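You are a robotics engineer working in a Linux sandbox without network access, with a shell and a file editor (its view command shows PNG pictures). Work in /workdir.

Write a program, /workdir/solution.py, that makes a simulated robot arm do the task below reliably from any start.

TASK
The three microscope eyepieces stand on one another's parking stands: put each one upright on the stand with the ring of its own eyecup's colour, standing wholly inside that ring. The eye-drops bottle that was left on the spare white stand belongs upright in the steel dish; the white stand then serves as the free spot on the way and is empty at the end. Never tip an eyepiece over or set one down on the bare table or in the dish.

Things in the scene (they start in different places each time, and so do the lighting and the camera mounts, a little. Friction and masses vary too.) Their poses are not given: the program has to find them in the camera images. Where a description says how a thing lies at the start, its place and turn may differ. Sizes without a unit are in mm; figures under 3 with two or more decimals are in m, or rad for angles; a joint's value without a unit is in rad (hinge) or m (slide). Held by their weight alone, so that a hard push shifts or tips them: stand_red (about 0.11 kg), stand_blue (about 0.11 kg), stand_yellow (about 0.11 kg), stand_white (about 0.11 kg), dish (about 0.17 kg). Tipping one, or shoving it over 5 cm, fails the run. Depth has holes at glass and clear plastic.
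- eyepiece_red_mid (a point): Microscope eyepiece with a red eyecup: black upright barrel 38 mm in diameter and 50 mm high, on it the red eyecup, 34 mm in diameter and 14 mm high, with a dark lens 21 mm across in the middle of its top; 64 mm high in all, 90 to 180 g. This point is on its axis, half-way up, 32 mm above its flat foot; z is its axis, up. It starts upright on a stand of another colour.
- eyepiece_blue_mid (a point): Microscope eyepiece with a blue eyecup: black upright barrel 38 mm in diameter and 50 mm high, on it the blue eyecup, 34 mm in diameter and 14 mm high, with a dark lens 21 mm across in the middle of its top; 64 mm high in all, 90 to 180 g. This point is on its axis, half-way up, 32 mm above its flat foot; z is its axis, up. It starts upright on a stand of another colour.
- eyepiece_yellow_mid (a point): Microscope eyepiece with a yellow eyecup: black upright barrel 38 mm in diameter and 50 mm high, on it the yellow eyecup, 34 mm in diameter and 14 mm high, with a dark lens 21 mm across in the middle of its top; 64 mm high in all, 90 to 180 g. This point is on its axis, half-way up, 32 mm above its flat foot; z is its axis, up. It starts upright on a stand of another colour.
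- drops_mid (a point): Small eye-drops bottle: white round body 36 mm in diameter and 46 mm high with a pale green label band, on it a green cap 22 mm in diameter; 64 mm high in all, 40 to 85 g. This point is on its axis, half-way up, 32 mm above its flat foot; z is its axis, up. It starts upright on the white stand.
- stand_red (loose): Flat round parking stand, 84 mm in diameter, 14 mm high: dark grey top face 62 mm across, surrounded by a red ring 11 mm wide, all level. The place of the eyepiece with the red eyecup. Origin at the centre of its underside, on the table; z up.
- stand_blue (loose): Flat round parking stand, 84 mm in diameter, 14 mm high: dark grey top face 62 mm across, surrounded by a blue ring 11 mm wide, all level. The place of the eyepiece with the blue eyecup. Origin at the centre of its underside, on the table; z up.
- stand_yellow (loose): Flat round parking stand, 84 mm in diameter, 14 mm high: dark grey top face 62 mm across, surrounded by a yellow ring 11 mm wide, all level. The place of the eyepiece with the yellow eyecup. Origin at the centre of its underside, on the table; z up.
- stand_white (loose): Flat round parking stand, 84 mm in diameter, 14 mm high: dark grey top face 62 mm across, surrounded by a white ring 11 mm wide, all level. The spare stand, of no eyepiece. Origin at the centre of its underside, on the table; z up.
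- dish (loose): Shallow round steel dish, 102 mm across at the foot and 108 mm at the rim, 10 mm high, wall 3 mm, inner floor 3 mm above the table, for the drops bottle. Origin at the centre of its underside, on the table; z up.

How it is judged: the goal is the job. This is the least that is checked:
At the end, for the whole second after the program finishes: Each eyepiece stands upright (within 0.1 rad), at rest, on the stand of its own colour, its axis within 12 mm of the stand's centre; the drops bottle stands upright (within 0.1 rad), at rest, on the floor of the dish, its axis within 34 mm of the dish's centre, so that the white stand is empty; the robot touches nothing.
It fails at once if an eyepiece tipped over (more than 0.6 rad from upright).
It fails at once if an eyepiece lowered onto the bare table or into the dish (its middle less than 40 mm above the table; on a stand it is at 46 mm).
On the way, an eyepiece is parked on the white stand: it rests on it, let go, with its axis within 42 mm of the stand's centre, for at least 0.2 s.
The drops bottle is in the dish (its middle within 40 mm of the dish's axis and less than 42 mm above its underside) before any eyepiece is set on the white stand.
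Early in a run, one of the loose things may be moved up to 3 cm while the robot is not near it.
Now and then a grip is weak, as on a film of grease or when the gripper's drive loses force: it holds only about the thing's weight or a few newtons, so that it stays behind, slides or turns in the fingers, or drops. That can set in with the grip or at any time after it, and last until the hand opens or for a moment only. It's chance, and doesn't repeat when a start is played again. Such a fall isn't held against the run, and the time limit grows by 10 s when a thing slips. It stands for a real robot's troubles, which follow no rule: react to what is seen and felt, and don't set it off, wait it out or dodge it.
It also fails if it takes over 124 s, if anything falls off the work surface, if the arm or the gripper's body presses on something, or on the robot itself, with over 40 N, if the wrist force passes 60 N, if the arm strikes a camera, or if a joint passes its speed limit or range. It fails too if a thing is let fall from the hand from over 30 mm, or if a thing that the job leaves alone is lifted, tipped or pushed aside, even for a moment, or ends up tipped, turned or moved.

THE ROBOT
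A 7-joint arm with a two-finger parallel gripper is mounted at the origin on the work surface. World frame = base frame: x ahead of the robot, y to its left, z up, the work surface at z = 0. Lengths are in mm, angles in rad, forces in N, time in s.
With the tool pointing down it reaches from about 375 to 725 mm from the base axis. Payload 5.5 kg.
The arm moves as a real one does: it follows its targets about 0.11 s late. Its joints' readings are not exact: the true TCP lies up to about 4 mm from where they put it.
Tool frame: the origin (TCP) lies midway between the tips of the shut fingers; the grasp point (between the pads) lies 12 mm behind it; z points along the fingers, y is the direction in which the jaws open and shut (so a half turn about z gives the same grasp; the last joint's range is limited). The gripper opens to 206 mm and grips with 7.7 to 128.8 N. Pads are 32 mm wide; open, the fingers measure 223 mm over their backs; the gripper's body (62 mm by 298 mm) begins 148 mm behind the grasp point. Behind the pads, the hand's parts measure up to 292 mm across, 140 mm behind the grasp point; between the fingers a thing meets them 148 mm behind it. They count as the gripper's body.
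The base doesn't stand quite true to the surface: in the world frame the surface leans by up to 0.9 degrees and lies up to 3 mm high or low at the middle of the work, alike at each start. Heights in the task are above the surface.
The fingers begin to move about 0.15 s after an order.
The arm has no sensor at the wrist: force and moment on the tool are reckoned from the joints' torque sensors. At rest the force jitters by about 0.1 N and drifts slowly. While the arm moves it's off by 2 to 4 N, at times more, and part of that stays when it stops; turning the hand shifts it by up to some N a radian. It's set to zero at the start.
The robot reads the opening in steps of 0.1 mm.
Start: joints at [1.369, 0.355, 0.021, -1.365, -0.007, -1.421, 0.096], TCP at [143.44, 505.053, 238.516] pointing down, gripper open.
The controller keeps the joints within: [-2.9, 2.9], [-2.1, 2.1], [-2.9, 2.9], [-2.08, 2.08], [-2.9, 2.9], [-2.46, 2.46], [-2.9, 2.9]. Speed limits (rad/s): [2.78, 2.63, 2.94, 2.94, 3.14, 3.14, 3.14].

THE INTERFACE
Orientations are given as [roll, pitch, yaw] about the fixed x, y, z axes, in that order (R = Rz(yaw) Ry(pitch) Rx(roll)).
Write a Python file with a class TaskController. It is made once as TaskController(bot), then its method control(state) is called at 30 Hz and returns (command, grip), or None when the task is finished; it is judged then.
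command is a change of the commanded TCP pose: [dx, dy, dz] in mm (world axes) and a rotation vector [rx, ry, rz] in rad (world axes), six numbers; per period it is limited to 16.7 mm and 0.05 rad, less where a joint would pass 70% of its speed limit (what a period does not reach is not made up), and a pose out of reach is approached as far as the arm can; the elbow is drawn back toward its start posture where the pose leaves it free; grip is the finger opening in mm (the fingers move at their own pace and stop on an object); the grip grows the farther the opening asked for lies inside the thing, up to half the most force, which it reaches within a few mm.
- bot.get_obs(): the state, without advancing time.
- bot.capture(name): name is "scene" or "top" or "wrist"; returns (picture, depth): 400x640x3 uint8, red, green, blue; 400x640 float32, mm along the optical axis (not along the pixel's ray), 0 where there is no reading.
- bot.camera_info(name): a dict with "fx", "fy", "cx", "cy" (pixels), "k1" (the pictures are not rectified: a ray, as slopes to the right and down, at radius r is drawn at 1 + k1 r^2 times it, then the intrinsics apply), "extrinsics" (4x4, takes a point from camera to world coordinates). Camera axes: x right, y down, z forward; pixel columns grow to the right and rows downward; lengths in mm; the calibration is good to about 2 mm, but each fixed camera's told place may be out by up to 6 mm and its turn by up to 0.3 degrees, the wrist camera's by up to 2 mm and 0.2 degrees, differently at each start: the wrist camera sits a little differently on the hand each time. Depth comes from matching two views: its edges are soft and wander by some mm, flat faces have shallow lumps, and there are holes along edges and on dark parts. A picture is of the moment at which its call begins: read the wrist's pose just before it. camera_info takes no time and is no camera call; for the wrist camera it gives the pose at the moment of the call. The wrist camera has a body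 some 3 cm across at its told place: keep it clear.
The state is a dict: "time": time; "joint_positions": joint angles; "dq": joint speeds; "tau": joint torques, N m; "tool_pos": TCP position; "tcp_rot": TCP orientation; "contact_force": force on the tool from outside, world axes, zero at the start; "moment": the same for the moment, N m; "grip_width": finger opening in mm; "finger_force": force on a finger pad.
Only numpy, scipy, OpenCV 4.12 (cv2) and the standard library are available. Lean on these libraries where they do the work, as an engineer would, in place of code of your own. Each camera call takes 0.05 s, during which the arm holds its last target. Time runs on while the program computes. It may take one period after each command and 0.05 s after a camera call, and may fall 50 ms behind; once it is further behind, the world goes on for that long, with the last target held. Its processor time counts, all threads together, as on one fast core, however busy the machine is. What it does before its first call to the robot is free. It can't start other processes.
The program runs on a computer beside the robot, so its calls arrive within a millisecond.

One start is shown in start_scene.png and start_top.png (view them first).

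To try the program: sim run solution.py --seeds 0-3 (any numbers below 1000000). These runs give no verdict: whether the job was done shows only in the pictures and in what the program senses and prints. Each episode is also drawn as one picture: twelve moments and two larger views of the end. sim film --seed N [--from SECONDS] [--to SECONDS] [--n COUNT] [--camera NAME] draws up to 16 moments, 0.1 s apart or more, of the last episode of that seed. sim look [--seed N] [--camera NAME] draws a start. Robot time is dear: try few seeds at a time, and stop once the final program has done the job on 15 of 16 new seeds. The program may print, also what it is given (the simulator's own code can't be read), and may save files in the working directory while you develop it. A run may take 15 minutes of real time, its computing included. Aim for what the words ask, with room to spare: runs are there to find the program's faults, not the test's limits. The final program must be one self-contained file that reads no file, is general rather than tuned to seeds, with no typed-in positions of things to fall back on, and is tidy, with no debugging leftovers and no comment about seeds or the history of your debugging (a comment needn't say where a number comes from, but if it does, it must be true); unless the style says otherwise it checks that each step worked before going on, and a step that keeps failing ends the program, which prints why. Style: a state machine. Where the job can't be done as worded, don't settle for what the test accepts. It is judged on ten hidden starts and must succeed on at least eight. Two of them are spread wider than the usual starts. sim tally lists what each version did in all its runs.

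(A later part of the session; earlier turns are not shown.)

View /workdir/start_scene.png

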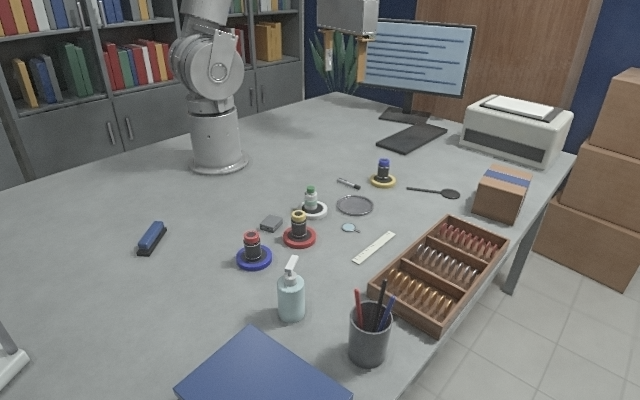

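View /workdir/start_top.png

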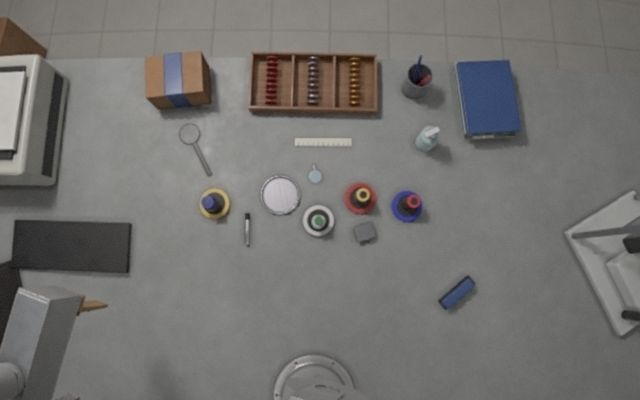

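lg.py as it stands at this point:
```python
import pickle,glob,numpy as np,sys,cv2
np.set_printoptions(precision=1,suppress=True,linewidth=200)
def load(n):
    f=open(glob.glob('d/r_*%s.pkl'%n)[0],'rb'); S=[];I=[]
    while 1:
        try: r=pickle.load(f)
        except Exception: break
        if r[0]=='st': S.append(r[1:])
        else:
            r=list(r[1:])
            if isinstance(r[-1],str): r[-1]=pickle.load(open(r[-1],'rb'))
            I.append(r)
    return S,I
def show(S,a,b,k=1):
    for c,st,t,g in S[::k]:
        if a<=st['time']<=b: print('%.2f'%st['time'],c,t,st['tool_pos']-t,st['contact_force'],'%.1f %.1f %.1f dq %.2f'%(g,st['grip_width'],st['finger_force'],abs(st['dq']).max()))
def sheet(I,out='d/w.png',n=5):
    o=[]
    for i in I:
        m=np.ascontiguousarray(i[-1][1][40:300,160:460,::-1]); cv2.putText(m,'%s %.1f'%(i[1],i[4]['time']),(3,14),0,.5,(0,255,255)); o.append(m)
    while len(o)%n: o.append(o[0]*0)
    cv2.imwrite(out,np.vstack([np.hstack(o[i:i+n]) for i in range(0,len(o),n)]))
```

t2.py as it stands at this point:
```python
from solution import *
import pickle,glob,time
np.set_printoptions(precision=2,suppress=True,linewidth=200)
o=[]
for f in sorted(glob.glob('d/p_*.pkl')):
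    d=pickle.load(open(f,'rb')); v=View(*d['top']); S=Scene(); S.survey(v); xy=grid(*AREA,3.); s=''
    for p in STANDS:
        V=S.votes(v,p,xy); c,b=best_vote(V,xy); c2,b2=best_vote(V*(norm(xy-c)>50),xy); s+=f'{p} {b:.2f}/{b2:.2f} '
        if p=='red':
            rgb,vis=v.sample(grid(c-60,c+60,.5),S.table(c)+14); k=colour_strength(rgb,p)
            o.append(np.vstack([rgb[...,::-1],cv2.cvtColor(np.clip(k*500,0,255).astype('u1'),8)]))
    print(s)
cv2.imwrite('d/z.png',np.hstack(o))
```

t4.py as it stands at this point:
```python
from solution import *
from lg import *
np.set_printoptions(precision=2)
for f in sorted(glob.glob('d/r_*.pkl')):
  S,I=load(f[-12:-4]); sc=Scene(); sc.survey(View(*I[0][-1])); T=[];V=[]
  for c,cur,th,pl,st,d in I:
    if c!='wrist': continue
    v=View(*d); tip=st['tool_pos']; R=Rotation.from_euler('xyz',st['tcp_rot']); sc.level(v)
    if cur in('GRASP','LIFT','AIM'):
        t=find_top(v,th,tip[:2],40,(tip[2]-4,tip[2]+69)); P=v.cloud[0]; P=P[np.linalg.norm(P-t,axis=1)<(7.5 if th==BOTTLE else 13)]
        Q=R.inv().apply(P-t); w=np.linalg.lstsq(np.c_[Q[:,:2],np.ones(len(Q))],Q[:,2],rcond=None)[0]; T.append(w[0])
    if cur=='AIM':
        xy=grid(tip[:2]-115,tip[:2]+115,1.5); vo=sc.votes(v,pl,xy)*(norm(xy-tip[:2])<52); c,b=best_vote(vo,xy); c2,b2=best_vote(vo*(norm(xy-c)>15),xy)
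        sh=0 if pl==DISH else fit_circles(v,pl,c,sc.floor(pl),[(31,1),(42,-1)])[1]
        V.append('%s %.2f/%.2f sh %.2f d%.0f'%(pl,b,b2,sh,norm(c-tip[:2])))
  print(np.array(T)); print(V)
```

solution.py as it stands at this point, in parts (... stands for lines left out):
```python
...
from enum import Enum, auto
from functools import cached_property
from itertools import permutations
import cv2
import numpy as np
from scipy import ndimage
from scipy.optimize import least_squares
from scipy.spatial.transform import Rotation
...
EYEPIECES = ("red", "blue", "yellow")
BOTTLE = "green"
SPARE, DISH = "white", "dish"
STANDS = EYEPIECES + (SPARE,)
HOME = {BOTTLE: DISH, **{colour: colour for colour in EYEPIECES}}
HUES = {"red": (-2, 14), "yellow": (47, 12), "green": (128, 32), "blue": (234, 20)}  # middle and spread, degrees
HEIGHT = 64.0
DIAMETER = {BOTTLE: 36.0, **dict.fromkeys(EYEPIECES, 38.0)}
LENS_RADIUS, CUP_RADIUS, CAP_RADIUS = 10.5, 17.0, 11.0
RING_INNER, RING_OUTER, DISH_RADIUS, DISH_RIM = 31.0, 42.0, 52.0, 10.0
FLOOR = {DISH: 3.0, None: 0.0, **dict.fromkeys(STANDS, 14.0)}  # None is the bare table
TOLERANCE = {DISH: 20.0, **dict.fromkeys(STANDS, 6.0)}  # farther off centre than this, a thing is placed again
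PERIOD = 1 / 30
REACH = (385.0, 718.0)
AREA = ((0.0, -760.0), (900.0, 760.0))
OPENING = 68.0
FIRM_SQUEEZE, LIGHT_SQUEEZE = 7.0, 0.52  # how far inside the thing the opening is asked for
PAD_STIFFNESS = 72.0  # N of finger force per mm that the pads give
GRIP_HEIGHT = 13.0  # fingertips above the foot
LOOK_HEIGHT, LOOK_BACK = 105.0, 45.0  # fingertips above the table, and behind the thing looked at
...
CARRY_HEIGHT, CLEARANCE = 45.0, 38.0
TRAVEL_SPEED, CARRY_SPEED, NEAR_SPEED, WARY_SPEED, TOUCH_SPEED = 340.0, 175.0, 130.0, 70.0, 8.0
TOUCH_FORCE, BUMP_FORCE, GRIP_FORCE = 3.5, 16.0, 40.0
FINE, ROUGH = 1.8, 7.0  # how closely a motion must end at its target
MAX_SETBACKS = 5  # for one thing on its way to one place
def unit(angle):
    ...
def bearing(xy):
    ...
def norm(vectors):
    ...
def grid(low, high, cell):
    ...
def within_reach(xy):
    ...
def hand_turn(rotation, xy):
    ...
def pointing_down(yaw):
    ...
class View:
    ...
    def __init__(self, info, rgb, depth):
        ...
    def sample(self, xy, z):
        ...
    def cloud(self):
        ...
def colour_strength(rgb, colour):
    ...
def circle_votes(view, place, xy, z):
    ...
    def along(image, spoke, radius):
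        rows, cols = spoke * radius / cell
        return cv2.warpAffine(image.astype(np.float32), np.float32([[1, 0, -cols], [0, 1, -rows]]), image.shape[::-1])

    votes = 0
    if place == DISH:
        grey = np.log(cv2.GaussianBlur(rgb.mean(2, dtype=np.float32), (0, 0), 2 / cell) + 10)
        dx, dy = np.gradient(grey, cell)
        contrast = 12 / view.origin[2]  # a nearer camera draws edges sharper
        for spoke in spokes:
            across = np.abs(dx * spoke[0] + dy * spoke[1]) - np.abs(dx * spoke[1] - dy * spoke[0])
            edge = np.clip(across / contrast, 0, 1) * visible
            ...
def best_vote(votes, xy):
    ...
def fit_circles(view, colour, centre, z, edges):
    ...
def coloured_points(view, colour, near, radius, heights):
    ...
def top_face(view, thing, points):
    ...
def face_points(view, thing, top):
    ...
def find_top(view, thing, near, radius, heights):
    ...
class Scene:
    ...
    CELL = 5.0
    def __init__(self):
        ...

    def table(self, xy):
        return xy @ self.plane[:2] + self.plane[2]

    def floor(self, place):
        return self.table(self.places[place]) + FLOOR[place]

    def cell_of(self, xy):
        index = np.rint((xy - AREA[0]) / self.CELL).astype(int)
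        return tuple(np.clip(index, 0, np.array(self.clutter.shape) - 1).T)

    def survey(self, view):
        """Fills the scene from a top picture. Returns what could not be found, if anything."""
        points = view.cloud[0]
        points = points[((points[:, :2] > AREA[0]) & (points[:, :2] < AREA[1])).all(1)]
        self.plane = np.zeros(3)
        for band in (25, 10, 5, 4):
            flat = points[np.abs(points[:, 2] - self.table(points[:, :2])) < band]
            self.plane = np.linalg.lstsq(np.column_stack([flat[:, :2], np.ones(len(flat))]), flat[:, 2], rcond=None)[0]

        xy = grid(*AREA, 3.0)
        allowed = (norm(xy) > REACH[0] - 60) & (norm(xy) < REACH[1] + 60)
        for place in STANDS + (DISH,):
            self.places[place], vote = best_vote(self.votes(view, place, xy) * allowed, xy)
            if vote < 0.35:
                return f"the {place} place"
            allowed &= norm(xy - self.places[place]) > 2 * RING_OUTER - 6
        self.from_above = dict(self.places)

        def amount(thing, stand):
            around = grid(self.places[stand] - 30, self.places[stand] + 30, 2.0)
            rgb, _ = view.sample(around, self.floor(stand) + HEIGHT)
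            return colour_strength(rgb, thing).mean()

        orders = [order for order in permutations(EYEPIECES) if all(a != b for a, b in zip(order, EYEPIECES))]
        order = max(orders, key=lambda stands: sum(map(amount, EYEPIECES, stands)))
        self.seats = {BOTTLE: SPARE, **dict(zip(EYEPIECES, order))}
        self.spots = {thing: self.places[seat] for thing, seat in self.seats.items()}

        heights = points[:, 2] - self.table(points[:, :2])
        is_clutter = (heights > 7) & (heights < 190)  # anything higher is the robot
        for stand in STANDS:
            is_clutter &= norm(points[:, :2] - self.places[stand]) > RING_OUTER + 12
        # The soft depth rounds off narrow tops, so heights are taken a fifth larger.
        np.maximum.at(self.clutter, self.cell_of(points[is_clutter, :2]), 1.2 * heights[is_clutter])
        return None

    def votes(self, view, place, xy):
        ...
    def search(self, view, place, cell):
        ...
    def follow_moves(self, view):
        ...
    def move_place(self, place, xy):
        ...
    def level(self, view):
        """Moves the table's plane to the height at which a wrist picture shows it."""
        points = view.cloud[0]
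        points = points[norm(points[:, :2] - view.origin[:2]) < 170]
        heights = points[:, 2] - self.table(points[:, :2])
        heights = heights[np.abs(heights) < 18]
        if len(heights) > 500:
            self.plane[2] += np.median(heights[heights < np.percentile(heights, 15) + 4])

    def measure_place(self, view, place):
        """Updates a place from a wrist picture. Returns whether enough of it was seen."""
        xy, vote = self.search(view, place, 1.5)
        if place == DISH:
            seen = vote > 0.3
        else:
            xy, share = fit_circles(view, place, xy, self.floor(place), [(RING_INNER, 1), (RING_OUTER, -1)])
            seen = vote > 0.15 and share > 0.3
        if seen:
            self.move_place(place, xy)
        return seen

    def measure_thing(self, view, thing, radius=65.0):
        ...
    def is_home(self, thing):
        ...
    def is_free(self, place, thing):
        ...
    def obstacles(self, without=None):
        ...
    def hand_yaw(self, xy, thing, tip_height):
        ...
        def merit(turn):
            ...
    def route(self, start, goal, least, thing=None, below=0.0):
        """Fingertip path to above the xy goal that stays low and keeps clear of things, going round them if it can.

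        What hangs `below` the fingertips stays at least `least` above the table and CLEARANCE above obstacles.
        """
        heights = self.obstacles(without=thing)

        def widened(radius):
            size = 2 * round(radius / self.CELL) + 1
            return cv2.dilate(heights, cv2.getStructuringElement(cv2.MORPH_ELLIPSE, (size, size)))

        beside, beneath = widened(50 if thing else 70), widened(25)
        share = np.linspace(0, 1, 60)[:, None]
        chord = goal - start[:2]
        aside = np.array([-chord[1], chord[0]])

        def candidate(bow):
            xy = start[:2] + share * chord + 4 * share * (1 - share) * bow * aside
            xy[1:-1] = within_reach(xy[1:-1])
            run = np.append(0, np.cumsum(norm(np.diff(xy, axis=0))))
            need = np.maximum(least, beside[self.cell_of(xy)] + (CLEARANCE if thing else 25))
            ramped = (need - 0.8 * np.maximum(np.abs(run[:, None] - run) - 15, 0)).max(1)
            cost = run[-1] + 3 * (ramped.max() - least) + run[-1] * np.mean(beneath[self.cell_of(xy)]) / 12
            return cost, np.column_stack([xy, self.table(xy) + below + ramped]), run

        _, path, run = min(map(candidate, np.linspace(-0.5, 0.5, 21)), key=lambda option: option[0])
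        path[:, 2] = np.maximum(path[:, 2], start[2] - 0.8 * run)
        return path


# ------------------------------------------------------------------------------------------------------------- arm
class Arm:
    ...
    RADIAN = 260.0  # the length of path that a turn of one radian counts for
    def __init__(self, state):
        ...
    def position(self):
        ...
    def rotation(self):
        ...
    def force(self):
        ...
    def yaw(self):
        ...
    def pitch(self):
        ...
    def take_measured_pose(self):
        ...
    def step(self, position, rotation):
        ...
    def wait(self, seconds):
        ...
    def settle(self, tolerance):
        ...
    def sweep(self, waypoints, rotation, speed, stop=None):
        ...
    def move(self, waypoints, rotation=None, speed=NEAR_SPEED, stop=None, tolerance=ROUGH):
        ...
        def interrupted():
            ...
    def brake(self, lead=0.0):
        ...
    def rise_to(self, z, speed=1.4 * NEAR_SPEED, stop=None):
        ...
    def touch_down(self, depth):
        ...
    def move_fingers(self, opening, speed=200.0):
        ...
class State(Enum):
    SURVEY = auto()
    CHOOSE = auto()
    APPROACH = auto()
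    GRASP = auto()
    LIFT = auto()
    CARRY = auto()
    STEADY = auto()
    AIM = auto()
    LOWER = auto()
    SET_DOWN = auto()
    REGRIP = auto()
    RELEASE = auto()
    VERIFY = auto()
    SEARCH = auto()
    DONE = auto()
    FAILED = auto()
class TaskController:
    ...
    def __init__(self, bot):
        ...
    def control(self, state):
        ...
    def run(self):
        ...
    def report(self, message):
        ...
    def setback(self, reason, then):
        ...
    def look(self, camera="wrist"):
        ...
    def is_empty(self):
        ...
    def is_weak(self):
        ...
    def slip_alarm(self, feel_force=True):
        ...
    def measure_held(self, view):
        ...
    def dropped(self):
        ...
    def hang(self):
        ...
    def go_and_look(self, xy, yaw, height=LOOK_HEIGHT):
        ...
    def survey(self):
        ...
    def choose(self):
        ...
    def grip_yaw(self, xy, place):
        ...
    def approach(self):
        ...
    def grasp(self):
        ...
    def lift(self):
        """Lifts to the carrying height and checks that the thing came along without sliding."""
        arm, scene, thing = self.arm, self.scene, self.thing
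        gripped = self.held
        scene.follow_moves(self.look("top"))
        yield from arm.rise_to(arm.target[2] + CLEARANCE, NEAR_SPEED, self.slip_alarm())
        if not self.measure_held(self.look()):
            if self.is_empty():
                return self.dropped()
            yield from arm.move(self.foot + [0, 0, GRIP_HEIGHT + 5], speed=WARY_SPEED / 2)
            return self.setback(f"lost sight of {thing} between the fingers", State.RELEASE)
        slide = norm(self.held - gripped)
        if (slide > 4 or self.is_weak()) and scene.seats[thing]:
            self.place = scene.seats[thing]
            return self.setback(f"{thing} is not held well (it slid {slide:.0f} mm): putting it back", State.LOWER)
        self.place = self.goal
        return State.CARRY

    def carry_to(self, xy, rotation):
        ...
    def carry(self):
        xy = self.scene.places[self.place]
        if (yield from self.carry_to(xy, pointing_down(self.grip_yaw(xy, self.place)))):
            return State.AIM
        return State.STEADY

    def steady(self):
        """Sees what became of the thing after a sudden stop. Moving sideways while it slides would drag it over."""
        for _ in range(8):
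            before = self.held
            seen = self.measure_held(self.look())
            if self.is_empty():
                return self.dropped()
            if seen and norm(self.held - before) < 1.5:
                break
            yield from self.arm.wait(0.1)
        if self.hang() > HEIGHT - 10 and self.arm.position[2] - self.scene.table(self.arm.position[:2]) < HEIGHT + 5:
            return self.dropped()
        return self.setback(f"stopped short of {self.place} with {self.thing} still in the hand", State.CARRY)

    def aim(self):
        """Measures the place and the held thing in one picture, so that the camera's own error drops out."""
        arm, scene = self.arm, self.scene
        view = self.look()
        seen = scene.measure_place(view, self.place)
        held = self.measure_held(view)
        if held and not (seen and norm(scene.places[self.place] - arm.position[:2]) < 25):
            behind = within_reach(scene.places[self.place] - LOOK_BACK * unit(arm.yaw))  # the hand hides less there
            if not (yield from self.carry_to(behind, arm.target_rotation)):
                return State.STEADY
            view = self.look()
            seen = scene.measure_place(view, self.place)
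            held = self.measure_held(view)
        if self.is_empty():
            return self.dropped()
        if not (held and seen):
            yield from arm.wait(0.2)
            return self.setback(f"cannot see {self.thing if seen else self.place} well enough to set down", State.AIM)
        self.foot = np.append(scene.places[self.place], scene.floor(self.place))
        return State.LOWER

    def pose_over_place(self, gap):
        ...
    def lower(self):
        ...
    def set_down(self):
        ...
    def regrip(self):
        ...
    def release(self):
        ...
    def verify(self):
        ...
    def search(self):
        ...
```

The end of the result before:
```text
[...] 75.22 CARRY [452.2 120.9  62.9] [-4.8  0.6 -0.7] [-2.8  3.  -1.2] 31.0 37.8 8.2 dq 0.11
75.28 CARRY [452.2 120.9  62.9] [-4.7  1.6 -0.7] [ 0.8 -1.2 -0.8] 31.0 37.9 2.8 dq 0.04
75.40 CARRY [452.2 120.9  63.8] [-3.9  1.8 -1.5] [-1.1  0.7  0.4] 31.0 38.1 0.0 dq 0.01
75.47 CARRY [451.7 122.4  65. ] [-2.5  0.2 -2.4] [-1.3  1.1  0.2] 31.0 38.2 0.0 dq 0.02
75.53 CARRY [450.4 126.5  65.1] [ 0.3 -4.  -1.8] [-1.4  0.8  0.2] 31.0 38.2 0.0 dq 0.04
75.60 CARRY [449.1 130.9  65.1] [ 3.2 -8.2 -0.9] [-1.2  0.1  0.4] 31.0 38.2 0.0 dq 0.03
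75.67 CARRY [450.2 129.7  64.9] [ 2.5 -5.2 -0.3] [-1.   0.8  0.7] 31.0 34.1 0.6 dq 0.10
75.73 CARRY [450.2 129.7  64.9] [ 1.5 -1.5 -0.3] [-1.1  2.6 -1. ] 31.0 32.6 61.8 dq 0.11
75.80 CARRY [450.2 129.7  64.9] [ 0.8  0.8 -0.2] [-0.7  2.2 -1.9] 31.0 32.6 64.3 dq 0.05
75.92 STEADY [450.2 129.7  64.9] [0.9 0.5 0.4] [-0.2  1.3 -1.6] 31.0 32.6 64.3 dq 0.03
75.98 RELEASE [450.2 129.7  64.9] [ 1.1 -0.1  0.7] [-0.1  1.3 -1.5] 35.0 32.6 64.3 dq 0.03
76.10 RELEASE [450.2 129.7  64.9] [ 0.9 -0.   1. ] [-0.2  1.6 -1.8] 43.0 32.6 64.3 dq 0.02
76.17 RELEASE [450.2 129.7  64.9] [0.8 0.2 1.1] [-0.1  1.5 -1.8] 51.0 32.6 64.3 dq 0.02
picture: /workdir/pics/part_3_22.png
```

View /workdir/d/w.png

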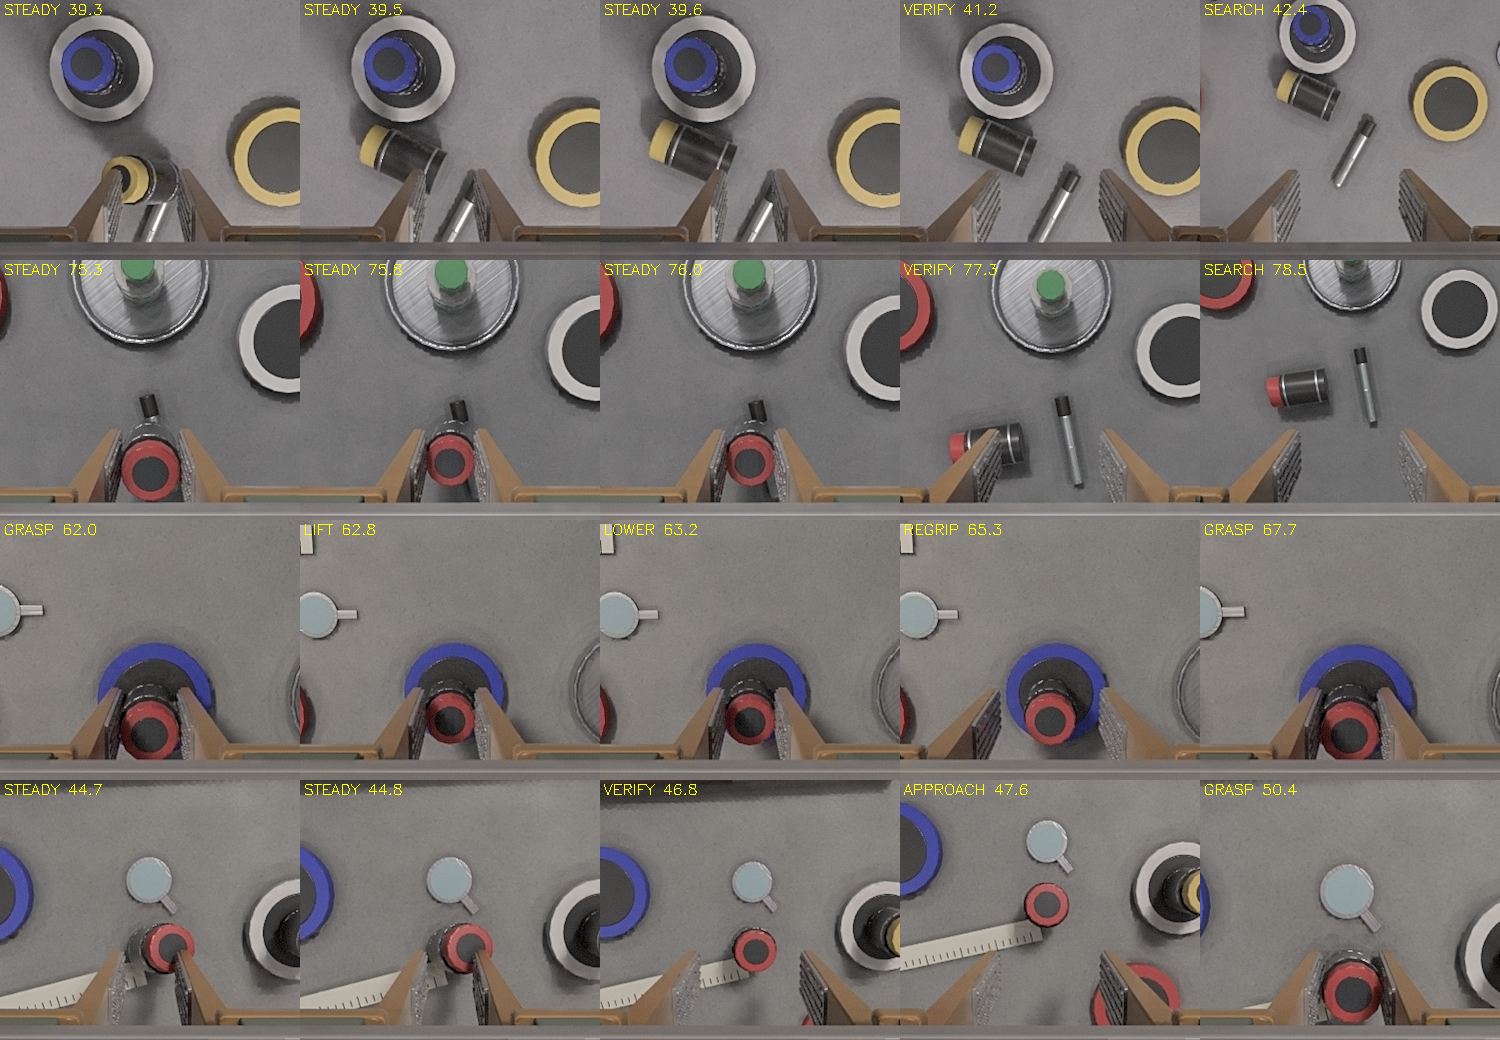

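```bash
cd /workdir; python3 - <<'E'
s=open('solution.py').read()
def rep(a,b):
    global s
    assert s.count(a)==1,(a,s.count(a)); s=s.replace(a,b)
def between(a,b,new):
    global s
    i=s.index(a); j=s.index(b,i) if b else len(s); s=s[:i]+new+s[j:]
rep("7.0, 0.52","8.0, 0.5")
between("        if self.hang() > HEIGHT - 10","        return self.setback(f\"stopped short","")
between("        heights = points[:, 2] - self.table(points[:, :2])\n        is_clutter","    def votes",'''        self.map_clutter(view, points)
        return None

    def map_clutter(self, view, points):
        """Maps the heights of all else on the table. What is too flat for the depth picture is told by its colour."""
        heights = points[:, 2] - self.table(points[:, :2])
        raised = (heights > 7) & (heights < 190)  # anything higher is the robot
        # The soft depth rounds off narrow tops, so heights are taken a fifth larger.
        np.maximum.at(self.clutter, self.cell_of(points[raised, :2]), 1.2 * heights[raised])
        rgb, _ = view.sample(self.cells, self.table(self.cells))
        flat = cv2.absdiff(rgb, cv2.medianBlur(rgb, 21)).max(2) > 24
        self.clutter[flat] = np.maximum(self.clutter[flat], 10)
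        for stand in STANDS:
            self.clutter[norm(self.cells - self.places[stand]) < RING_OUTER + 12] = 0

''')
rep('''            cost = run[-1] + 3 * (ramped.max() - least) + run[-1] * np.mean(beneath[self.cell_of(xy)]) / 12
''','''            risk = np.mean(np.sqrt(beneath[self.cell_of(xy)])) if thing else 0.0  # of a bad landing, should it drop
            cost = run[-1] * (1 + 0.7 * risk) + 3 * (ramped.max() - least)
''')
between("        yield from arm.rise_to(arm.target[2] + CLEARANCE","        self.place = self.goal",'''        slipping = self.slip_alarm()
        yield from arm.rise_to(arm.target[2] + CLEARANCE, NEAR_SPEED, lambda: slipping() or self.is_weak())
        if not self.measure_held(self.look()):
            if self.is_empty():
                return self.dropped()
            yield from arm.move(self.foot + [0, 0, GRIP_HEIGHT + 5], speed=WARY_SPEED / 2)
            return self.setback(f"lost sight of {thing} between the fingers", State.RELEASE)
        slide = norm(self.held - gripped)
        if slide > 4 or self.is_weak():
            trouble = f"{thing} is not held well (it slid {slide:.0f} mm)"
            if arm.position[2] - self.hang() < self.foot[2] + 2:
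                return self.setback(f"{trouble} and stayed behind", State.REGRIP)
            if scene.seats[thing]:
                self.place = scene.seats[thing]
                return self.setback(f"{trouble}: putting it back", State.LOWER)
''')
rep('''    def cell_of(self, xy):''','''    def landing(self, place):
        """Where to stand a thing: the middle, but in the roomy dish a little toward where the arm reaches easily."""
        xy = self.places[place]
        return xy + np.clip(within_reach(xy) - xy, -8, 8) if place == DISH else xy

    def cell_of(self, xy):''')
rep("        xy = self.scene.places[self.place]\n","        xy = self.scene.landing(self.place)\n")
rep("np.append(scene.places[self.place], scene.floor","np.append(scene.landing(self.place), scene.floor")
rep("norm(scene.places[self.place] - arm.position[:2]) < 25","norm(scene.landing(self.place) - arm.position[:2]) < 25")
open('solution.py','w').write(s)
E
cat > t6.py <<'E'
from solution import *
from lg import *
np.set_printoptions(precision=2)
F=[pickle.load(open(f,'rb'))['top'] for f in sorted(glob.glob('d/p_*.pkl'))]+[load(f[-12:-4])[1][0][-1] for f in glob.glob('d/r_*.pkl')]
o=[]
for d in F:
    v=View(*d); S=Scene(); r=S.survey(v); xy=grid(*AREA,3.); al=(norm(xy)>325)&(norm(xy)<778); s=''
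    for p in STANDS+(DISH,):
        V=S.votes(v,p,xy)*al; c,b=best_vote(V,xy); c2,b2=best_vote(V*(norm(xy-c)>50),xy); s+=f'{p} {b:.2f}/{b2:.2f} '; al&=norm(xy-c)>78
    print(r,s,S.seats['red'])
    m=cv2.applyColorMap((np.sqrt(S.obstacles()/180)*255).clip(0,255).astype('u1'),cv2.COLORMAP_TURBO)
    for t,g in [(BOTTLE,DISH)]+[(k,k) for k in EYEPIECES]:
        P=S.route(np.r_[S.spots[t],65],S.places[g],45,t,13); m[S.cell_of(P[:,:2])]=np.where(P[:,2:]>100,[[0,0,255]],255)
    o.append(cv2.resize(m[50:170,40:264][::-1,::-1],None,fx=2,fy=2,interpolation=0))
cv2.imwrite('d/z.png',np.vstack([np.hstack(o[i:i+3]) for i in range(0,12,3)]))
E
python3 t6.py
```

View /workdir/d/z.png

```text
None red 0.76/0.16 blue 0.83/0.15 yellow 0.90/0.14 white 0.94/0.15 dish 0.66/0.47  blue
None red 0.89/0.15 blue 0.98/0.14 yellow 0.96/0.13 white 0.95/0.16 dish 0.73/0.48  blue
None red 0.95/0.15 blue 0.75/0.15 yellow 0.97/0.13 white 0.97/0.14 dish 0.83/0.50  blue
None red 0.78/0.16 blue 0.89/0.14 yellow 0.98/0.13 white 0.92/0.15 dish 0.76/0.52  blue
None red 0.96/0.14 blue 0.95/0.14 yellow 0.74/0.15 white 0.98/0.14 dish 0.81/0.54  blue
None red 0.80/0.15 blue 0.81/0.15 yellow 0.97/0.13 white 0.94/0.24 dish 0.86/0.50  blue
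None red 0.79/0.16 blue 0.95/0.14 yellow 0.94/0.14 white 0.94/0.19 dish 0.86/0.51  blue
None red 0.80/0.15 blue 0.73/0.13 yellow 0.92/0.12 white 0.99/0.14 dish 0.71/0.46  blue
None red 0.82/0.15 blue 0.80/0.15 yellow 0.98/0.12 white 0.97/0.19 dish 0.69/0.48  blue
None red 0.78/0.16 blue 0.78/0.16 yellow 0.98/0.13 white 0.96/0.18 dish 0.89/0.48  blue
None red 0.88/0.12 blue 0.95/0.12 yellow 0.74/0.14 white 0.96/0.20 dish 0.83/0.47  blue
None red 0.88/0.15 blue 0.76/0.16 yellow 0.75/0.15 white 0.95/0.17 dish 0.80/0.49  blue
```

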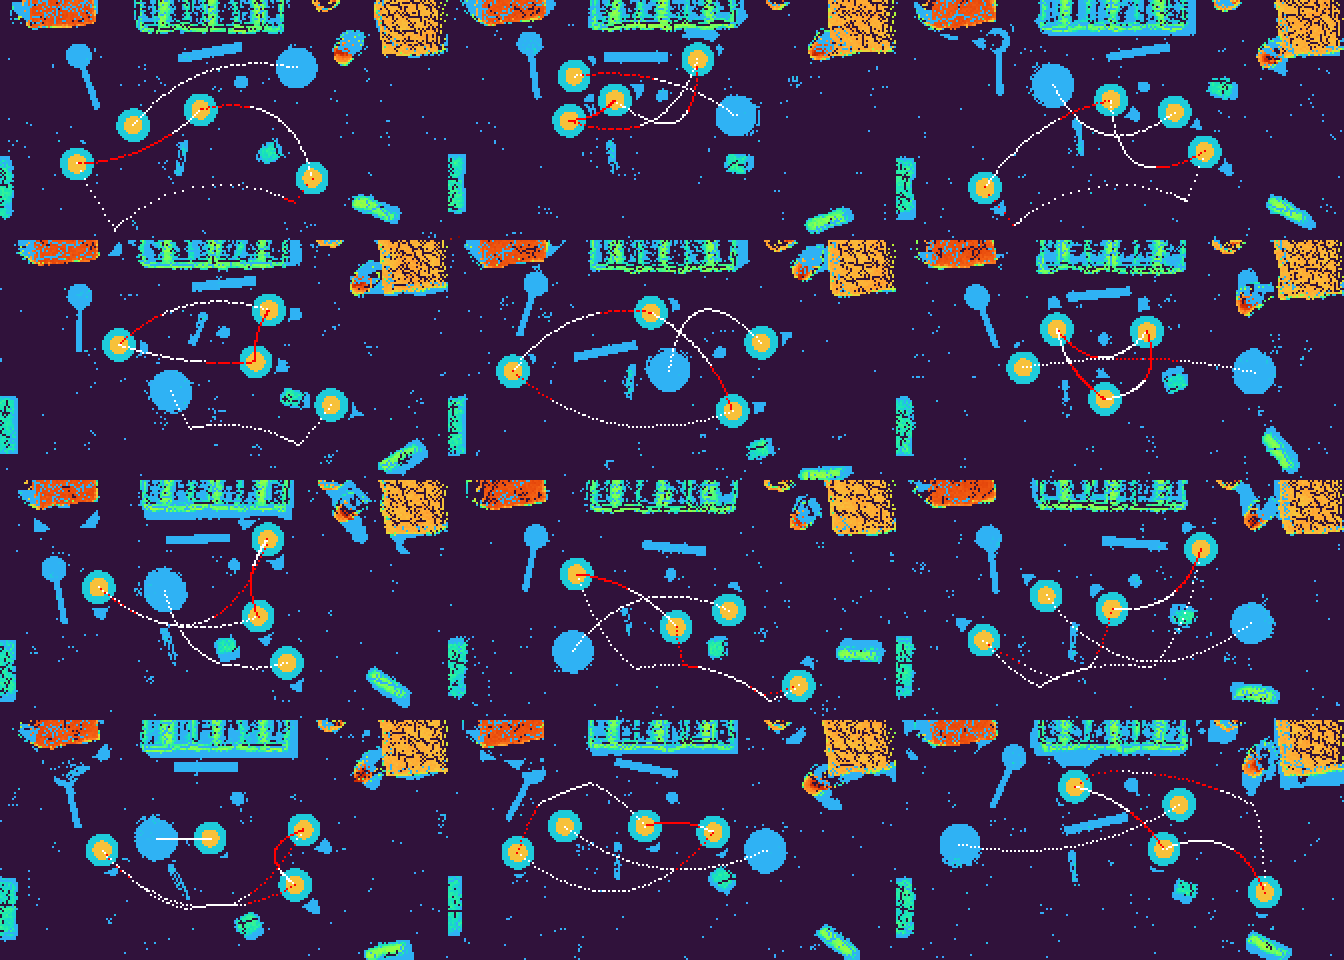

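```bash
cd /workdir; python3 - <<'E'
s=open('solution.py').read()
def rep(a,b):
    global s
    assert s.count(a)==1,(a,s.count(a)); s=s.replace(a,b)
rep("(heights > 7)","(heights > 11)")
rep('''        share = np.linspace(0, 1, 60)[:, None]
        chord = goal - start[:2]
        aside = np.array([-chord[1], chord[0]])
''','''        share = np.linspace(0, 1, 100)[:, None]
        arc = np.linspace(norm(start[:2]), norm(goal), 100)[:, None] * unit(np.linspace(bearing(start), bearing(goal), 100))
        chord = goal - start[:2]
        aside = unit(bearing(chord) + np.pi / 2) * min(norm(chord) / 2, 220)
''')
rep("xy = start[:2] + share * chord + 4","xy = arc + 4")
rep("np.linspace(-0.5, 0.5, 21)","np.linspace(-1, 1, 25)")
open('solution.py','w').write(s)
E
cat > t7.py <<'E'
from lg import *
F=[pickle.load(open(f,'rb'))['top'] for f in sorted(glob.glob('d/p_*.pkl'))]+[load(f[-12:-4])[1][0][-1] for f in glob.glob('d/r_*.pkl')]
src=open('solution.py').read()
for name,s in (('now',src),('signed',src.replace('np.clip(across / contrast, 0, 1)','np.clip(across / contrast, -1, 1)'))):
  exec(s); out=[]
  for d in F:
    v=View(*d); S=Scene(); r=S.survey(v); xy=grid(*AREA,3.); al=(norm(xy)>325)&(norm(xy)<778)
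    for p in STANDS: al&=norm(xy-S.places[p])>78
    V=S.votes(v,DISH,xy)*al; c,b=best_vote(V,xy); c2,b2=best_vote(V*(norm(xy-c)>50),xy); out.append(f'{b:.2f}/{b2:.2f}{c2}')
  print(name,*out)
  out=[]
  for f in sorted(glob.glob('d/r_*.pkl')):
    S,I=load(f[-12:-4]); sc=Scene(); sc.survey(View(*I[0][-1]))
    for c,cur,th,pl,st,d in I:
      if c=='wrist' and cur in('AIM','VERIFY') and pl==DISH:
        v=View(*d); tip=st['tool_pos']; sc.level(v)
        xy=grid(tip[:2]-115,tip[:2]+115,1.5); vo=sc.votes(v,DISH,xy)*(norm(xy-tip[:2])<52); c,b=best_vote(vo,xy); c2,b2=best_vote(vo*(norm(xy-c)>15),xy)
        out.append('%s %.2f/%.2f'%(cur,b,b2))
  print(out)
E
python3 t7.py
```

```text
now 0.66/0.47[405. 566.] 0.73/0.48[414. 566.] 0.83/0.50[348. 548.] 0.76/0.52[360. 557.] 0.81/0.54[357. 566.] 0.86/0.50[411. 557.] 0.86/0.51[339. 557.] 0.71/0.46[354. 554.] 0.69/0.48[408. 557.] 0.89/0.48[348. 554.] 0.83/0.47[357. 566.] 0.80/0.49[351. 560.]
['VERIFY 0.24/0.16', 'AIM 0.45/0.27', 'VERIFY 0.65/0.35', 'AIM 0.41/0.30', 'VERIFY 0.61/0.36', 'VERIFY 0.26/0.24', 'AIM 0.44/0.26', 'VERIFY 0.66/0.42', 'VERIFY 0.20/0.16', 'AIM 0.44/0.25', 'VERIFY 0.64/0.37']
signed 0.63/0.41[405. 566.] 0.69/0.43[414. 572.] 0.81/0.42[354. 551.] 0.73/0.42[360. 557.] 0.79/0.50[357. 566.] 0.84/0.47[411. 557.] 0.84/0.46[342. 554.] 0.68/0.39[351. 551.] 0.66/0.44[408. 557.] 0.87/0.44[402. 560.] 0.80/0.42[354. 566.] 0.76/0.45[351. 560.]
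['VERIFY 0.22/0.12', 'AIM 0.43/0.24', 'VERIFY 0.63/0.30', 'AIM 0.40/0.26', 'VERIFY 0.60/0.37', 'VERIFY 0.20/0.16', 'AIM 0.41/0.22', 'VERIFY 0.65/0.38', 'VERIFY 0.13/0.12', 'AIM 0.42/0.25', 'VERIFY 0.63/0.34']
```

```bash
cd /workdir; sed -i 's/np.clip(across \/ contrast, 0, 1)/np.clip(across \/ contrast, -1, 1)/; s/seen = vote > 0.3$/seen = vote > 0.28/' solution.py; awk 'length>120{print FILENAME": "FNR}' solution.py; sed -n '/^class Arm/,$p' solution.py
```

```text
solution.py: 398
solution.py: 858
class Arm:
    """Motions as generators that yield one pose change per period."""

    RADIAN = 260.0  # the length of path that a turn of one radian counts for

    def __init__(self, state):
        self.state = state
        self.grip = OPENING
        self.take_measured_pose()

    @property
    def position(self):
        return np.asarray(self.state["tool_pos"], float)

    @property
    def rotation(self):
        return Rotation.from_euler("xyz", self.state["tcp_rot"])

    @property
    def force(self):
        return np.asarray(self.state["contact_force"], float)

    @property
    def yaw(self):
        return self.state["tcp_rot"][2]

    @property
    def pitch(self):
        return self.state["tcp_rot"][1]

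    def take_measured_pose(self):
        self.target, self.target_rotation = self.position, self.rotation

    def step(self, position, rotation):
        command = np.append(position - self.target, (rotation * self.target_rotation.inv()).as_rotvec())
        self.target, self.target_rotation = position, rotation
        return command

    def wait(self, seconds):
        for _ in range(round(seconds / PERIOD)):
            yield np.zeros(6)

    def settle(self, tolerance):
        """Waits for the arm to come to rest at its target. Returns whether it did."""
        yield from self.wait(0.1)
        for _ in range(45):
            before = self.position
            yield np.zeros(6)
            if (norm(self.position - self.target) < tolerance and norm(self.position - before) < 12 * PERIOD
                    and (self.rotation * self.target_rotation.inv()).magnitude() < 0.02):
                return True
        return False

    def sweep(self, waypoints, rotation, speed, stop=None):
        """Runs smoothly through the waypoints, turning on the way. Returns False if `stop()` ended it early."""
        path = np.vstack([self.target, waypoints])
        radius = norm(path[:, :2])
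        stretch = np.abs(np.diff(radius)) * np.clip((radius[1:] - 620) / 80, 0, 1.5)  # the elbow is fast far out
        run = np.append(0, np.cumsum(norm(np.diff(path, axis=0)) + stretch + 1e-6))
        first = self.target_rotation
        twist = hand_turn(rotation, path[-1]) - hand_turn(first, path[0])
        spin = np.array([0, 0, twist + bearing(path[-1]) - bearing(path[0])])
        tilt = (Rotation.from_rotvec(-spin) * rotation * first.inv()).as_rotvec()
        length = max(run[-1], self.RADIAN * max(norm(spin) + norm(tilt), abs(twist)))
        share = np.linspace(0, 1, int(length / speed / PERIOD) + 2)
        ramp = np.hanning(int(np.clip(min(speed, 3 * length) / 14, 6, 18)) + 2)[1:-1]
        share = np.convolve(np.pad(share, len(ramp) - 1, mode="edge"), ramp / ramp.sum(), mode="valid")[1:]
        points = np.column_stack([np.interp(share * run[-1], run, axis) for axis in path.T])
        rounded = ndimage.uniform_filter1d(np.pad(points, ((0, 1), (0, 0)), mode="edge"), 3, axis=0, mode="nearest")
        for point, part in zip(rounded, np.append(share, 1)):
            if stop and stop():
                return False
            yield self.step(point, Rotation.from_rotvec(part * spin) * Rotation.from_rotvec(part * tilt) * first)
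        return True

    def move(self, waypoints, rotation=None, speed=NEAR_SPEED, stop=None, tolerance=ROUGH):
        """Sweeps, then makes up what the controller cut off. Returns whether the last waypoint was reached."""
        waypoints = np.atleast_2d(waypoints)
        rotation = self.target_rotation if rotation is None else rotation
        before = self.force

        def interrupted():
            return norm(self.force - before) > BUMP_FORCE or bool(stop and stop())

        for _ in range(2):
            if not (yield from self.sweep(waypoints, rotation, speed, interrupted)):
                yield from self.brake(0.0 if norm(self.force - before) > BUMP_FORCE else 0.6)
                yield from self.settle(ROUGH)
                return False
            if (yield from self.settle(tolerance)):
                return True
            self.take_measured_pose()
            waypoints, speed = waypoints[-1:], min(speed, NEAR_SPEED)
        return norm(self.position - waypoints[0]) < 2 * tolerance

    def brake(self, lead=0.0):
        """Takes the target back toward the arm, keeping a share of its lead: none to stop pressing, some to coast."""
        start, end = self.target, self.position + lead * (self.target - self.position)
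        steps = int(norm(end - start) / 14) + 1
        for index in range(1, steps + 1):
            yield self.step(start + (end - start) * index / steps, self.target_rotation)

    def rise_to(self, z, speed=1.4 * NEAR_SPEED, stop=None):
        if z < self.target[2]:
            return True
        return (yield from self.move(np.append(self.target[:2], z), speed=speed, stop=stop))

    def touch_down(self, depth):
        """Creeps down until it feels a support, `depth` at most. Returns whether it felt one."""
        before, lowest = self.force[2], self.target[2] - depth
        while self.target[2] > lowest:
            if self.force[2] - before > TOUCH_FORCE:
                yield from self.brake()
                return True
            yield self.step(self.target - [0, 0, TOUCH_SPEED * PERIOD], self.target_rotation)
        return False

    def move_fingers(self, opening, speed=200.0):
        """Moves the fingers until they reach the opening or come to rest on something."""
        while self.grip != opening:
            self.grip = float(np.clip(opening, self.grip - speed * PERIOD, self.grip + speed * PERIOD))
            yield np.zeros(6)
        yield from self.wait(0.2)
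        for _ in range(30):
            width = self.state["grip_width"]
            yield np.zeros(6)
            if abs(self.state["grip_width"] - width) < 0.3:
                break


# --------------------------------------------------------------------------------------------------- state machine

class State(Enum):
    SURVEY = auto()
    CHOOSE = auto()
    APPROACH = auto()
    GRASP = auto()
    LIFT = auto()
    CARRY = auto()
    STEADY = auto()
    AIM = auto()
    LOWER = auto()
    SET_DOWN = auto()
    REGRIP = auto()
    RELEASE = auto()
    VERIFY = auto()
    SEARCH = auto()
    DONE = auto()
    FAILED = auto()


class TaskController:
    """Each state is a generator method of the same name: it yields commands and returns the next state."""

    def __init__(self, bot):
        self.bot = bot
        self.scene = Scene()
        self.arm = None
        self.machine = self.run()
        self.setbacks = {}
        self.thing = self.goal = None  # the move under way
        self.place = None  # where the held thing is to be set down: the goal, or where it came from
        self.foot = None  # where in the world the thing's foot stands, or is to land
        self.held = None  # top of the held thing, in the tool frame
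        self.lean = 0.0  # of the held thing, about the tool's y axis

    def control(self, state):
        self.arm = self.arm or Arm(state)
        self.arm.state = state
        command = next(self.machine, None)
        return None if command is None else (command, self.arm.grip)

    def run(self):
        state = State.SURVEY
        while state not in (State.DONE, State.FAILED):
            state = yield from getattr(self, state.name.lower())()
        if state is State.DONE:
            self.report("done: the bottle is in the dish and each eyepiece on its own stand")

    def report(self, message):
        print(f"{self.arm.state['time']:6.1f} s  {message}")

    def setback(self, reason, then):
        """Counts a step that did not work. Returns the state to go on with, FAILED after too many."""
        move = (self.thing, self.goal)
        self.setbacks[move] = self.setbacks.get(move, 0) + 1
        if self.setbacks[move] > MAX_SETBACKS:
            self.report(f"giving up after {self.setbacks[move]} setbacks: {reason}")
            return State.FAILED
        self.report(reason)
        return then

    def look(self, camera="wrist"):
        self.arm.state = self.bot.get_obs()
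        view = View(self.bot.camera_info(camera), *self.bot.capture(camera))
        if camera == "wrist":
            self.scene.level(view)
        return view

    def is_empty(self):
        return self.arm.state["grip_width"] < DIAMETER[self.thing] - FIRM_SQUEEZE + 1.2

    def is_weak(self):
        return self.arm.state["finger_force"] < GRIP_FORCE

    def slip_alarm(self, feel_force=True):
        """A test for whether, since now, the grip has turned weak or the fingers have closed past the thing's body."""
        width = self.arm.state["grip_width"]
        feel_force = feel_force and not self.is_weak()
        return lambda: self.is_empty() or self.arm.state["grip_width"] < width - 2 or (feel_force and self.is_weak())

    def measure_held(self, view):
        """Updates how the thing sits between the fingers. Returns whether it was seen there."""
        tip, to_tool = self.arm.position, self.arm.rotation.inv()
        top = find_top(view, self.thing, tip[:2], 45, (tip[2] - 4, tip[2] + HEIGHT + 5))
        if top is None or self.is_empty():
            return False
        self.held = to_tool.apply(top - tip)
        face = to_tool.apply(face_points(view, self.thing, top) - top)
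        self.lean = -np.polyfit(face[:, 0], face[:, 2], 1)[0] if len(face) > 20 else 0.0
        return True

    def dropped(self):
        self.scene.spots[self.thing], self.scene.seats[self.thing] = self.arm.position[:2], None
        return self.setback(f"{self.thing} slipped out of the fingers", State.RELEASE)

    def hang(self):
        """How far the held thing's foot is below the fingertips."""
        return HEIGHT + self.held[2]

    def go_and_look(self, xy, yaw, height=LOOK_HEIGHT):
        """Takes the empty hand to where its camera sees xy ahead of the fingers. Returns the picture, or None."""
        path = self.scene.route(self.arm.target, within_reach(xy - LOOK_BACK * unit(yaw)), height)
        arrived = yield from self.arm.move(path, pointing_down(yaw), TRAVEL_SPEED)
        return self.look() if arrived else None

    def survey(self):
        missing = self.scene.survey(self.look("top"))
        if missing:
            yield from self.arm.wait(0.3)
            return self.setback(f"the top camera does not show {missing}", State.SURVEY)
        return State.CHOOSE

    def choose(self):
        """Picks the next move: the bottle first, then an eyepiece to its own stand, else one to the spare stand."""
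        scene = self.scene
        yield from self.arm.wait(PERIOD)
        scene.follow_moves(self.look("top"))
        waiting = [thing for thing in HOME if not scene.is_home(thing)]
        if not waiting:
            return State.DONE
        strays = [thing for thing in waiting if thing != BOTTLE and scene.seats[thing] in (None, DISH)]
        ready = [thing for thing in waiting if scene.is_free(HOME[thing], thing)]
        if BOTTLE in waiting:
            self.thing = BOTTLE
        else:
            self.thing = min(strays or ready or waiting, key=lambda t: norm(scene.spots[t] - scene.places[SPARE]))
        self.goal = next(place for place in (HOME[self.thing], SPARE) + EYEPIECES if scene.is_free(place, self.thing))
        self.report(f"{self.thing}: {scene.seats[self.thing] or 'table'} -> {self.goal}")
        return State.APPROACH

    def grip_yaw(self, xy, place):
        return self.scene.hand_yaw(xy, self.thing, FLOOR[place] + GRIP_HEIGHT)

    def approach(self):
        """Measures the thing, its stand and its neighbours from close by."""
        scene, thing = self.scene, self.thing
        view = yield from self.go_and_look(scene.spots[thing], self.grip_yaw(scene.spots[thing], scene.seats[thing]))
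        if view is None:
            return self.setback(f"could not get above {thing}", State.APPROACH)
        if scene.seats[thing]:
            scene.measure_place(view, scene.seats[thing])
        top = scene.measure_thing(view, thing)
        if top is None:
            return self.setback(f"{thing} does not stand where expected", State.SEARCH)
        for other in set(HOME) - {thing}:
            if norm(scene.spots[other] - top[:2]) < 170:
                seen = find_top(view, other, scene.spots[other], 50, (top[2] - 20, top[2] + 20))
                scene.spots[other] = scene.spots[other] if seen is None else seen[:2]
        self.foot = top - [0, 0, HEIGHT]
        return State.GRASP

    def grasp(self):
        arm, thing = self.arm, self.thing
        tip = self.foot + [0, 0, GRIP_HEIGHT]
        rotation = pointing_down(self.grip_yaw(tip[:2], self.scene.seats[thing]))
        arrived = ((yield from arm.move(np.append(tip[:2], arm.target[2]), rotation, CARRY_SPEED))
                   and (yield from arm.move(tip, tolerance=FINE)))
        if not arrived:
            return self.setback(f"could not bring the fingers round {thing}", State.RELEASE)
        yield from arm.move_fingers(DIAMETER[thing] - FIRM_SQUEEZE, 80)
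        if not self.measure_held(self.look()) or abs(arm.state["grip_width"] - DIAMETER[thing]) > 3:
            return self.setback(f"{thing} is not squarely between the fingers", State.RELEASE)
        if self.is_weak():
            return self.setback(f"the grip on {thing} is weak", State.REGRIP)
        return State.LIFT

    def lift(self):
        """Lifts to the carrying height and checks that the thing came along without sliding."""
        arm, scene, thing = self.arm, self.scene, self.thing
        gripped = self.held
        scene.follow_moves(self.look("top"))
        slipping = self.slip_alarm()
        yield from arm.rise_to(arm.target[2] + CLEARANCE, NEAR_SPEED, lambda: slipping() or self.is_weak())
        if not self.measure_held(self.look()):
            if self.is_empty():
                return self.dropped()
            yield from arm.move(self.foot + [0, 0, GRIP_HEIGHT + 5], speed=WARY_SPEED / 2)
            return self.setback(f"lost sight of {thing} between the fingers", State.RELEASE)
        slide = norm(self.held - gripped)
        if slide > 4 or self.is_weak():
            trouble = f"{thing} is not held well (it slid {slide:.0f} mm)"
            if arm.position[2] - self.hang() < self.foot[2] + 2:
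                return self.setback(f"{trouble} and stayed behind", State.REGRIP)
            if scene.seats[thing]:
                self.place = scene.seats[thing]
                return self.setback(f"{trouble}: putting it back", State.LOWER)
        self.place = self.goal
        return State.CARRY

    def carry_to(self, xy, rotation):
        """Carries the thing low; slowly if the grip is weak, for a thing that falls at speed topples."""
        path = self.scene.route(self.arm.target, xy, CARRY_HEIGHT, self.thing, self.hang())
        speed = WARY_SPEED if self.is_weak() else CARRY_SPEED
        return (yield from self.arm.move(path, rotation, speed, self.slip_alarm()))

    def carry(self):
        xy = self.scene.landing(self.place)
        if (yield from self.carry_to(xy, pointing_down(self.grip_yaw(xy, self.place)))):
            return State.AIM
        return State.STEADY

    def steady(self):
        """Sees what became of the thing after a sudden stop. Moving sideways while it slides would drag it over."""
        for _ in range(8):
            before = self.held
            seen = self.measure_held(self.look())
            if self.is_empty():
                return self.dropped()
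            if seen and norm(self.held - before) < 1.5:
                break
            yield from self.arm.wait(0.1)
        return self.setback(f"stopped short of {self.place} with {self.thing} still in the hand", State.CARRY)

    def aim(self):
        """Measures the place and the held thing in one picture, so that the camera's own error drops out."""
        arm, scene = self.arm, self.scene
        view = self.look()
        seen = scene.measure_place(view, self.place)
        held = self.measure_held(view)
        if held and not (seen and norm(scene.landing(self.place) - arm.position[:2]) < 25):
            behind = within_reach(scene.places[self.place] - LOOK_BACK * unit(arm.yaw))  # the hand hides less there
            if not (yield from self.carry_to(behind, arm.target_rotation)):
                return State.STEADY
            view = self.look()
            seen = scene.measure_place(view, self.place)
            held = self.measure_held(view)
        if self.is_empty():
            return self.dropped()
        if not (held and seen):
            yield from arm.wait(0.2)
            return self.setback(f"cannot see {self.thing if seen else self.place} well enough to set down", State.AIM)
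        self.foot = np.append(scene.landing(self.place), scene.floor(self.place))
        return State.LOWER

    def pose_over_place(self, gap):
        """The hand's pose that holds the thing upright with its foot a gap above where it is to land."""
        rotation = self.arm.target_rotation
        if abs(self.lean - self.arm.pitch) > 0.08:
            rotation = pointing_down(self.arm.yaw) * Rotation.from_rotvec([0, -self.lean, 0])
        return self.foot + [0, 0, HEIGHT + gap] - rotation.apply(self.held), rotation

    def lower(self):
        """Lowers the thing only so far that it cannot land by sliding in the fingers, and measures it again."""
        arm = self.arm
        tip, rotation = self.pose_over_place(32.0)
        tip[2] = min(tip[2], arm.target[2])
        path = [np.append(tip[:2], arm.target[2]), tip]
        arrived = yield from arm.move(path, rotation, stop=self.slip_alarm(feel_force=False))
        held = self.measure_held(self.look())
        if self.is_empty():
            return self.dropped()
        if not (arrived and held):
            return self.setback(f"could not line {self.thing} up over {self.place}", State.AIM)
        return State.SET_DOWN

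    def set_down(self):
        """Lands the thing with a light grip, so that it gives way in the fingers instead of pressing hard."""
        arm, gap = self.arm, 5.0
        self.scene.spots[self.thing] = self.foot[:2]
        arm.grip = arm.state["grip_width"] + arm.state["finger_force"] / PAD_STIFFNESS - LIGHT_SQUEEZE
        if (yield from arm.move(*self.pose_over_place(gap), speed=WARY_SPEED, tolerance=FINE)):
            yield from arm.touch_down(2 * gap)
        return State.RELEASE if self.place == self.goal else State.REGRIP

    def regrip(self):
        """Lets go of a thing that was badly held and, if it stands between the fingers, takes it afresh."""
        yield from self.arm.move_fingers(OPENING)
        top = self.scene.measure_thing(self.look(), self.thing)
        if top is None or norm(top[:2] - self.arm.position[:2]) > 8:
            return State.RELEASE
        self.foot = top - [0, 0, HEIGHT]
        return State.GRASP

    def release(self):
        """Opens and draws back. A hand that has lost its thing rises first, lest the fingers sweep it over."""
        arm = self.arm
        clear = self.scene.table(arm.target[:2]) + LOOK_HEIGHT
        if self.is_empty():
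            yield from arm.rise_to(clear)
        yield from arm.move_fingers(OPENING, 120)
        if arm.state["grip_width"] < OPENING - 8:
            return self.setback("the fingers do not open", State.RELEASE)
        if not (yield from arm.rise_to(clear)):
            return self.setback("could not draw the hand back", State.RELEASE)
        return State.VERIFY

    def verify(self):
        """Sees where the thing stands now that it is let go."""
        scene, thing = self.scene, self.thing
        yield from self.arm.wait(PERIOD)
        view = self.look()
        below = min(scene.places, key=lambda place: norm(scene.places[place] - scene.spots[thing]))
        if norm(scene.places[below] - scene.spots[thing]) < RING_OUTER:
            scene.measure_place(view, below)
        if scene.measure_thing(view, thing) is None:
            return State.SEARCH
        seat = scene.seats[thing]
        if seat:
            error = norm(scene.spots[thing] - scene.places[seat])
            self.report(f"{thing} stands on {seat}, {error:.1f} mm off centre")
            if seat == HOME[thing] and not scene.is_home(thing):
                return self.setback(f"{thing} is too far off centre", State.CHOOSE)
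        return State.CHOOSE

    def search(self):
        """Looks from higher up, and from a new side each time, for a thing that is not where it should be."""
        scene, thing = self.scene, self.thing
        for turn in (0, np.pi / 2, -np.pi / 2):
            view = yield from self.go_and_look(scene.spots[thing], bearing(scene.spots[thing]) + turn, 1.8 * LOOK_HEIGHT)
            if view is not None and scene.measure_thing(view, thing, 200) is not None:
                return State.CHOOSE
        self.report(f"giving up: {thing} is not standing upright anywhere near where it was last")
        return State.FAILED
```

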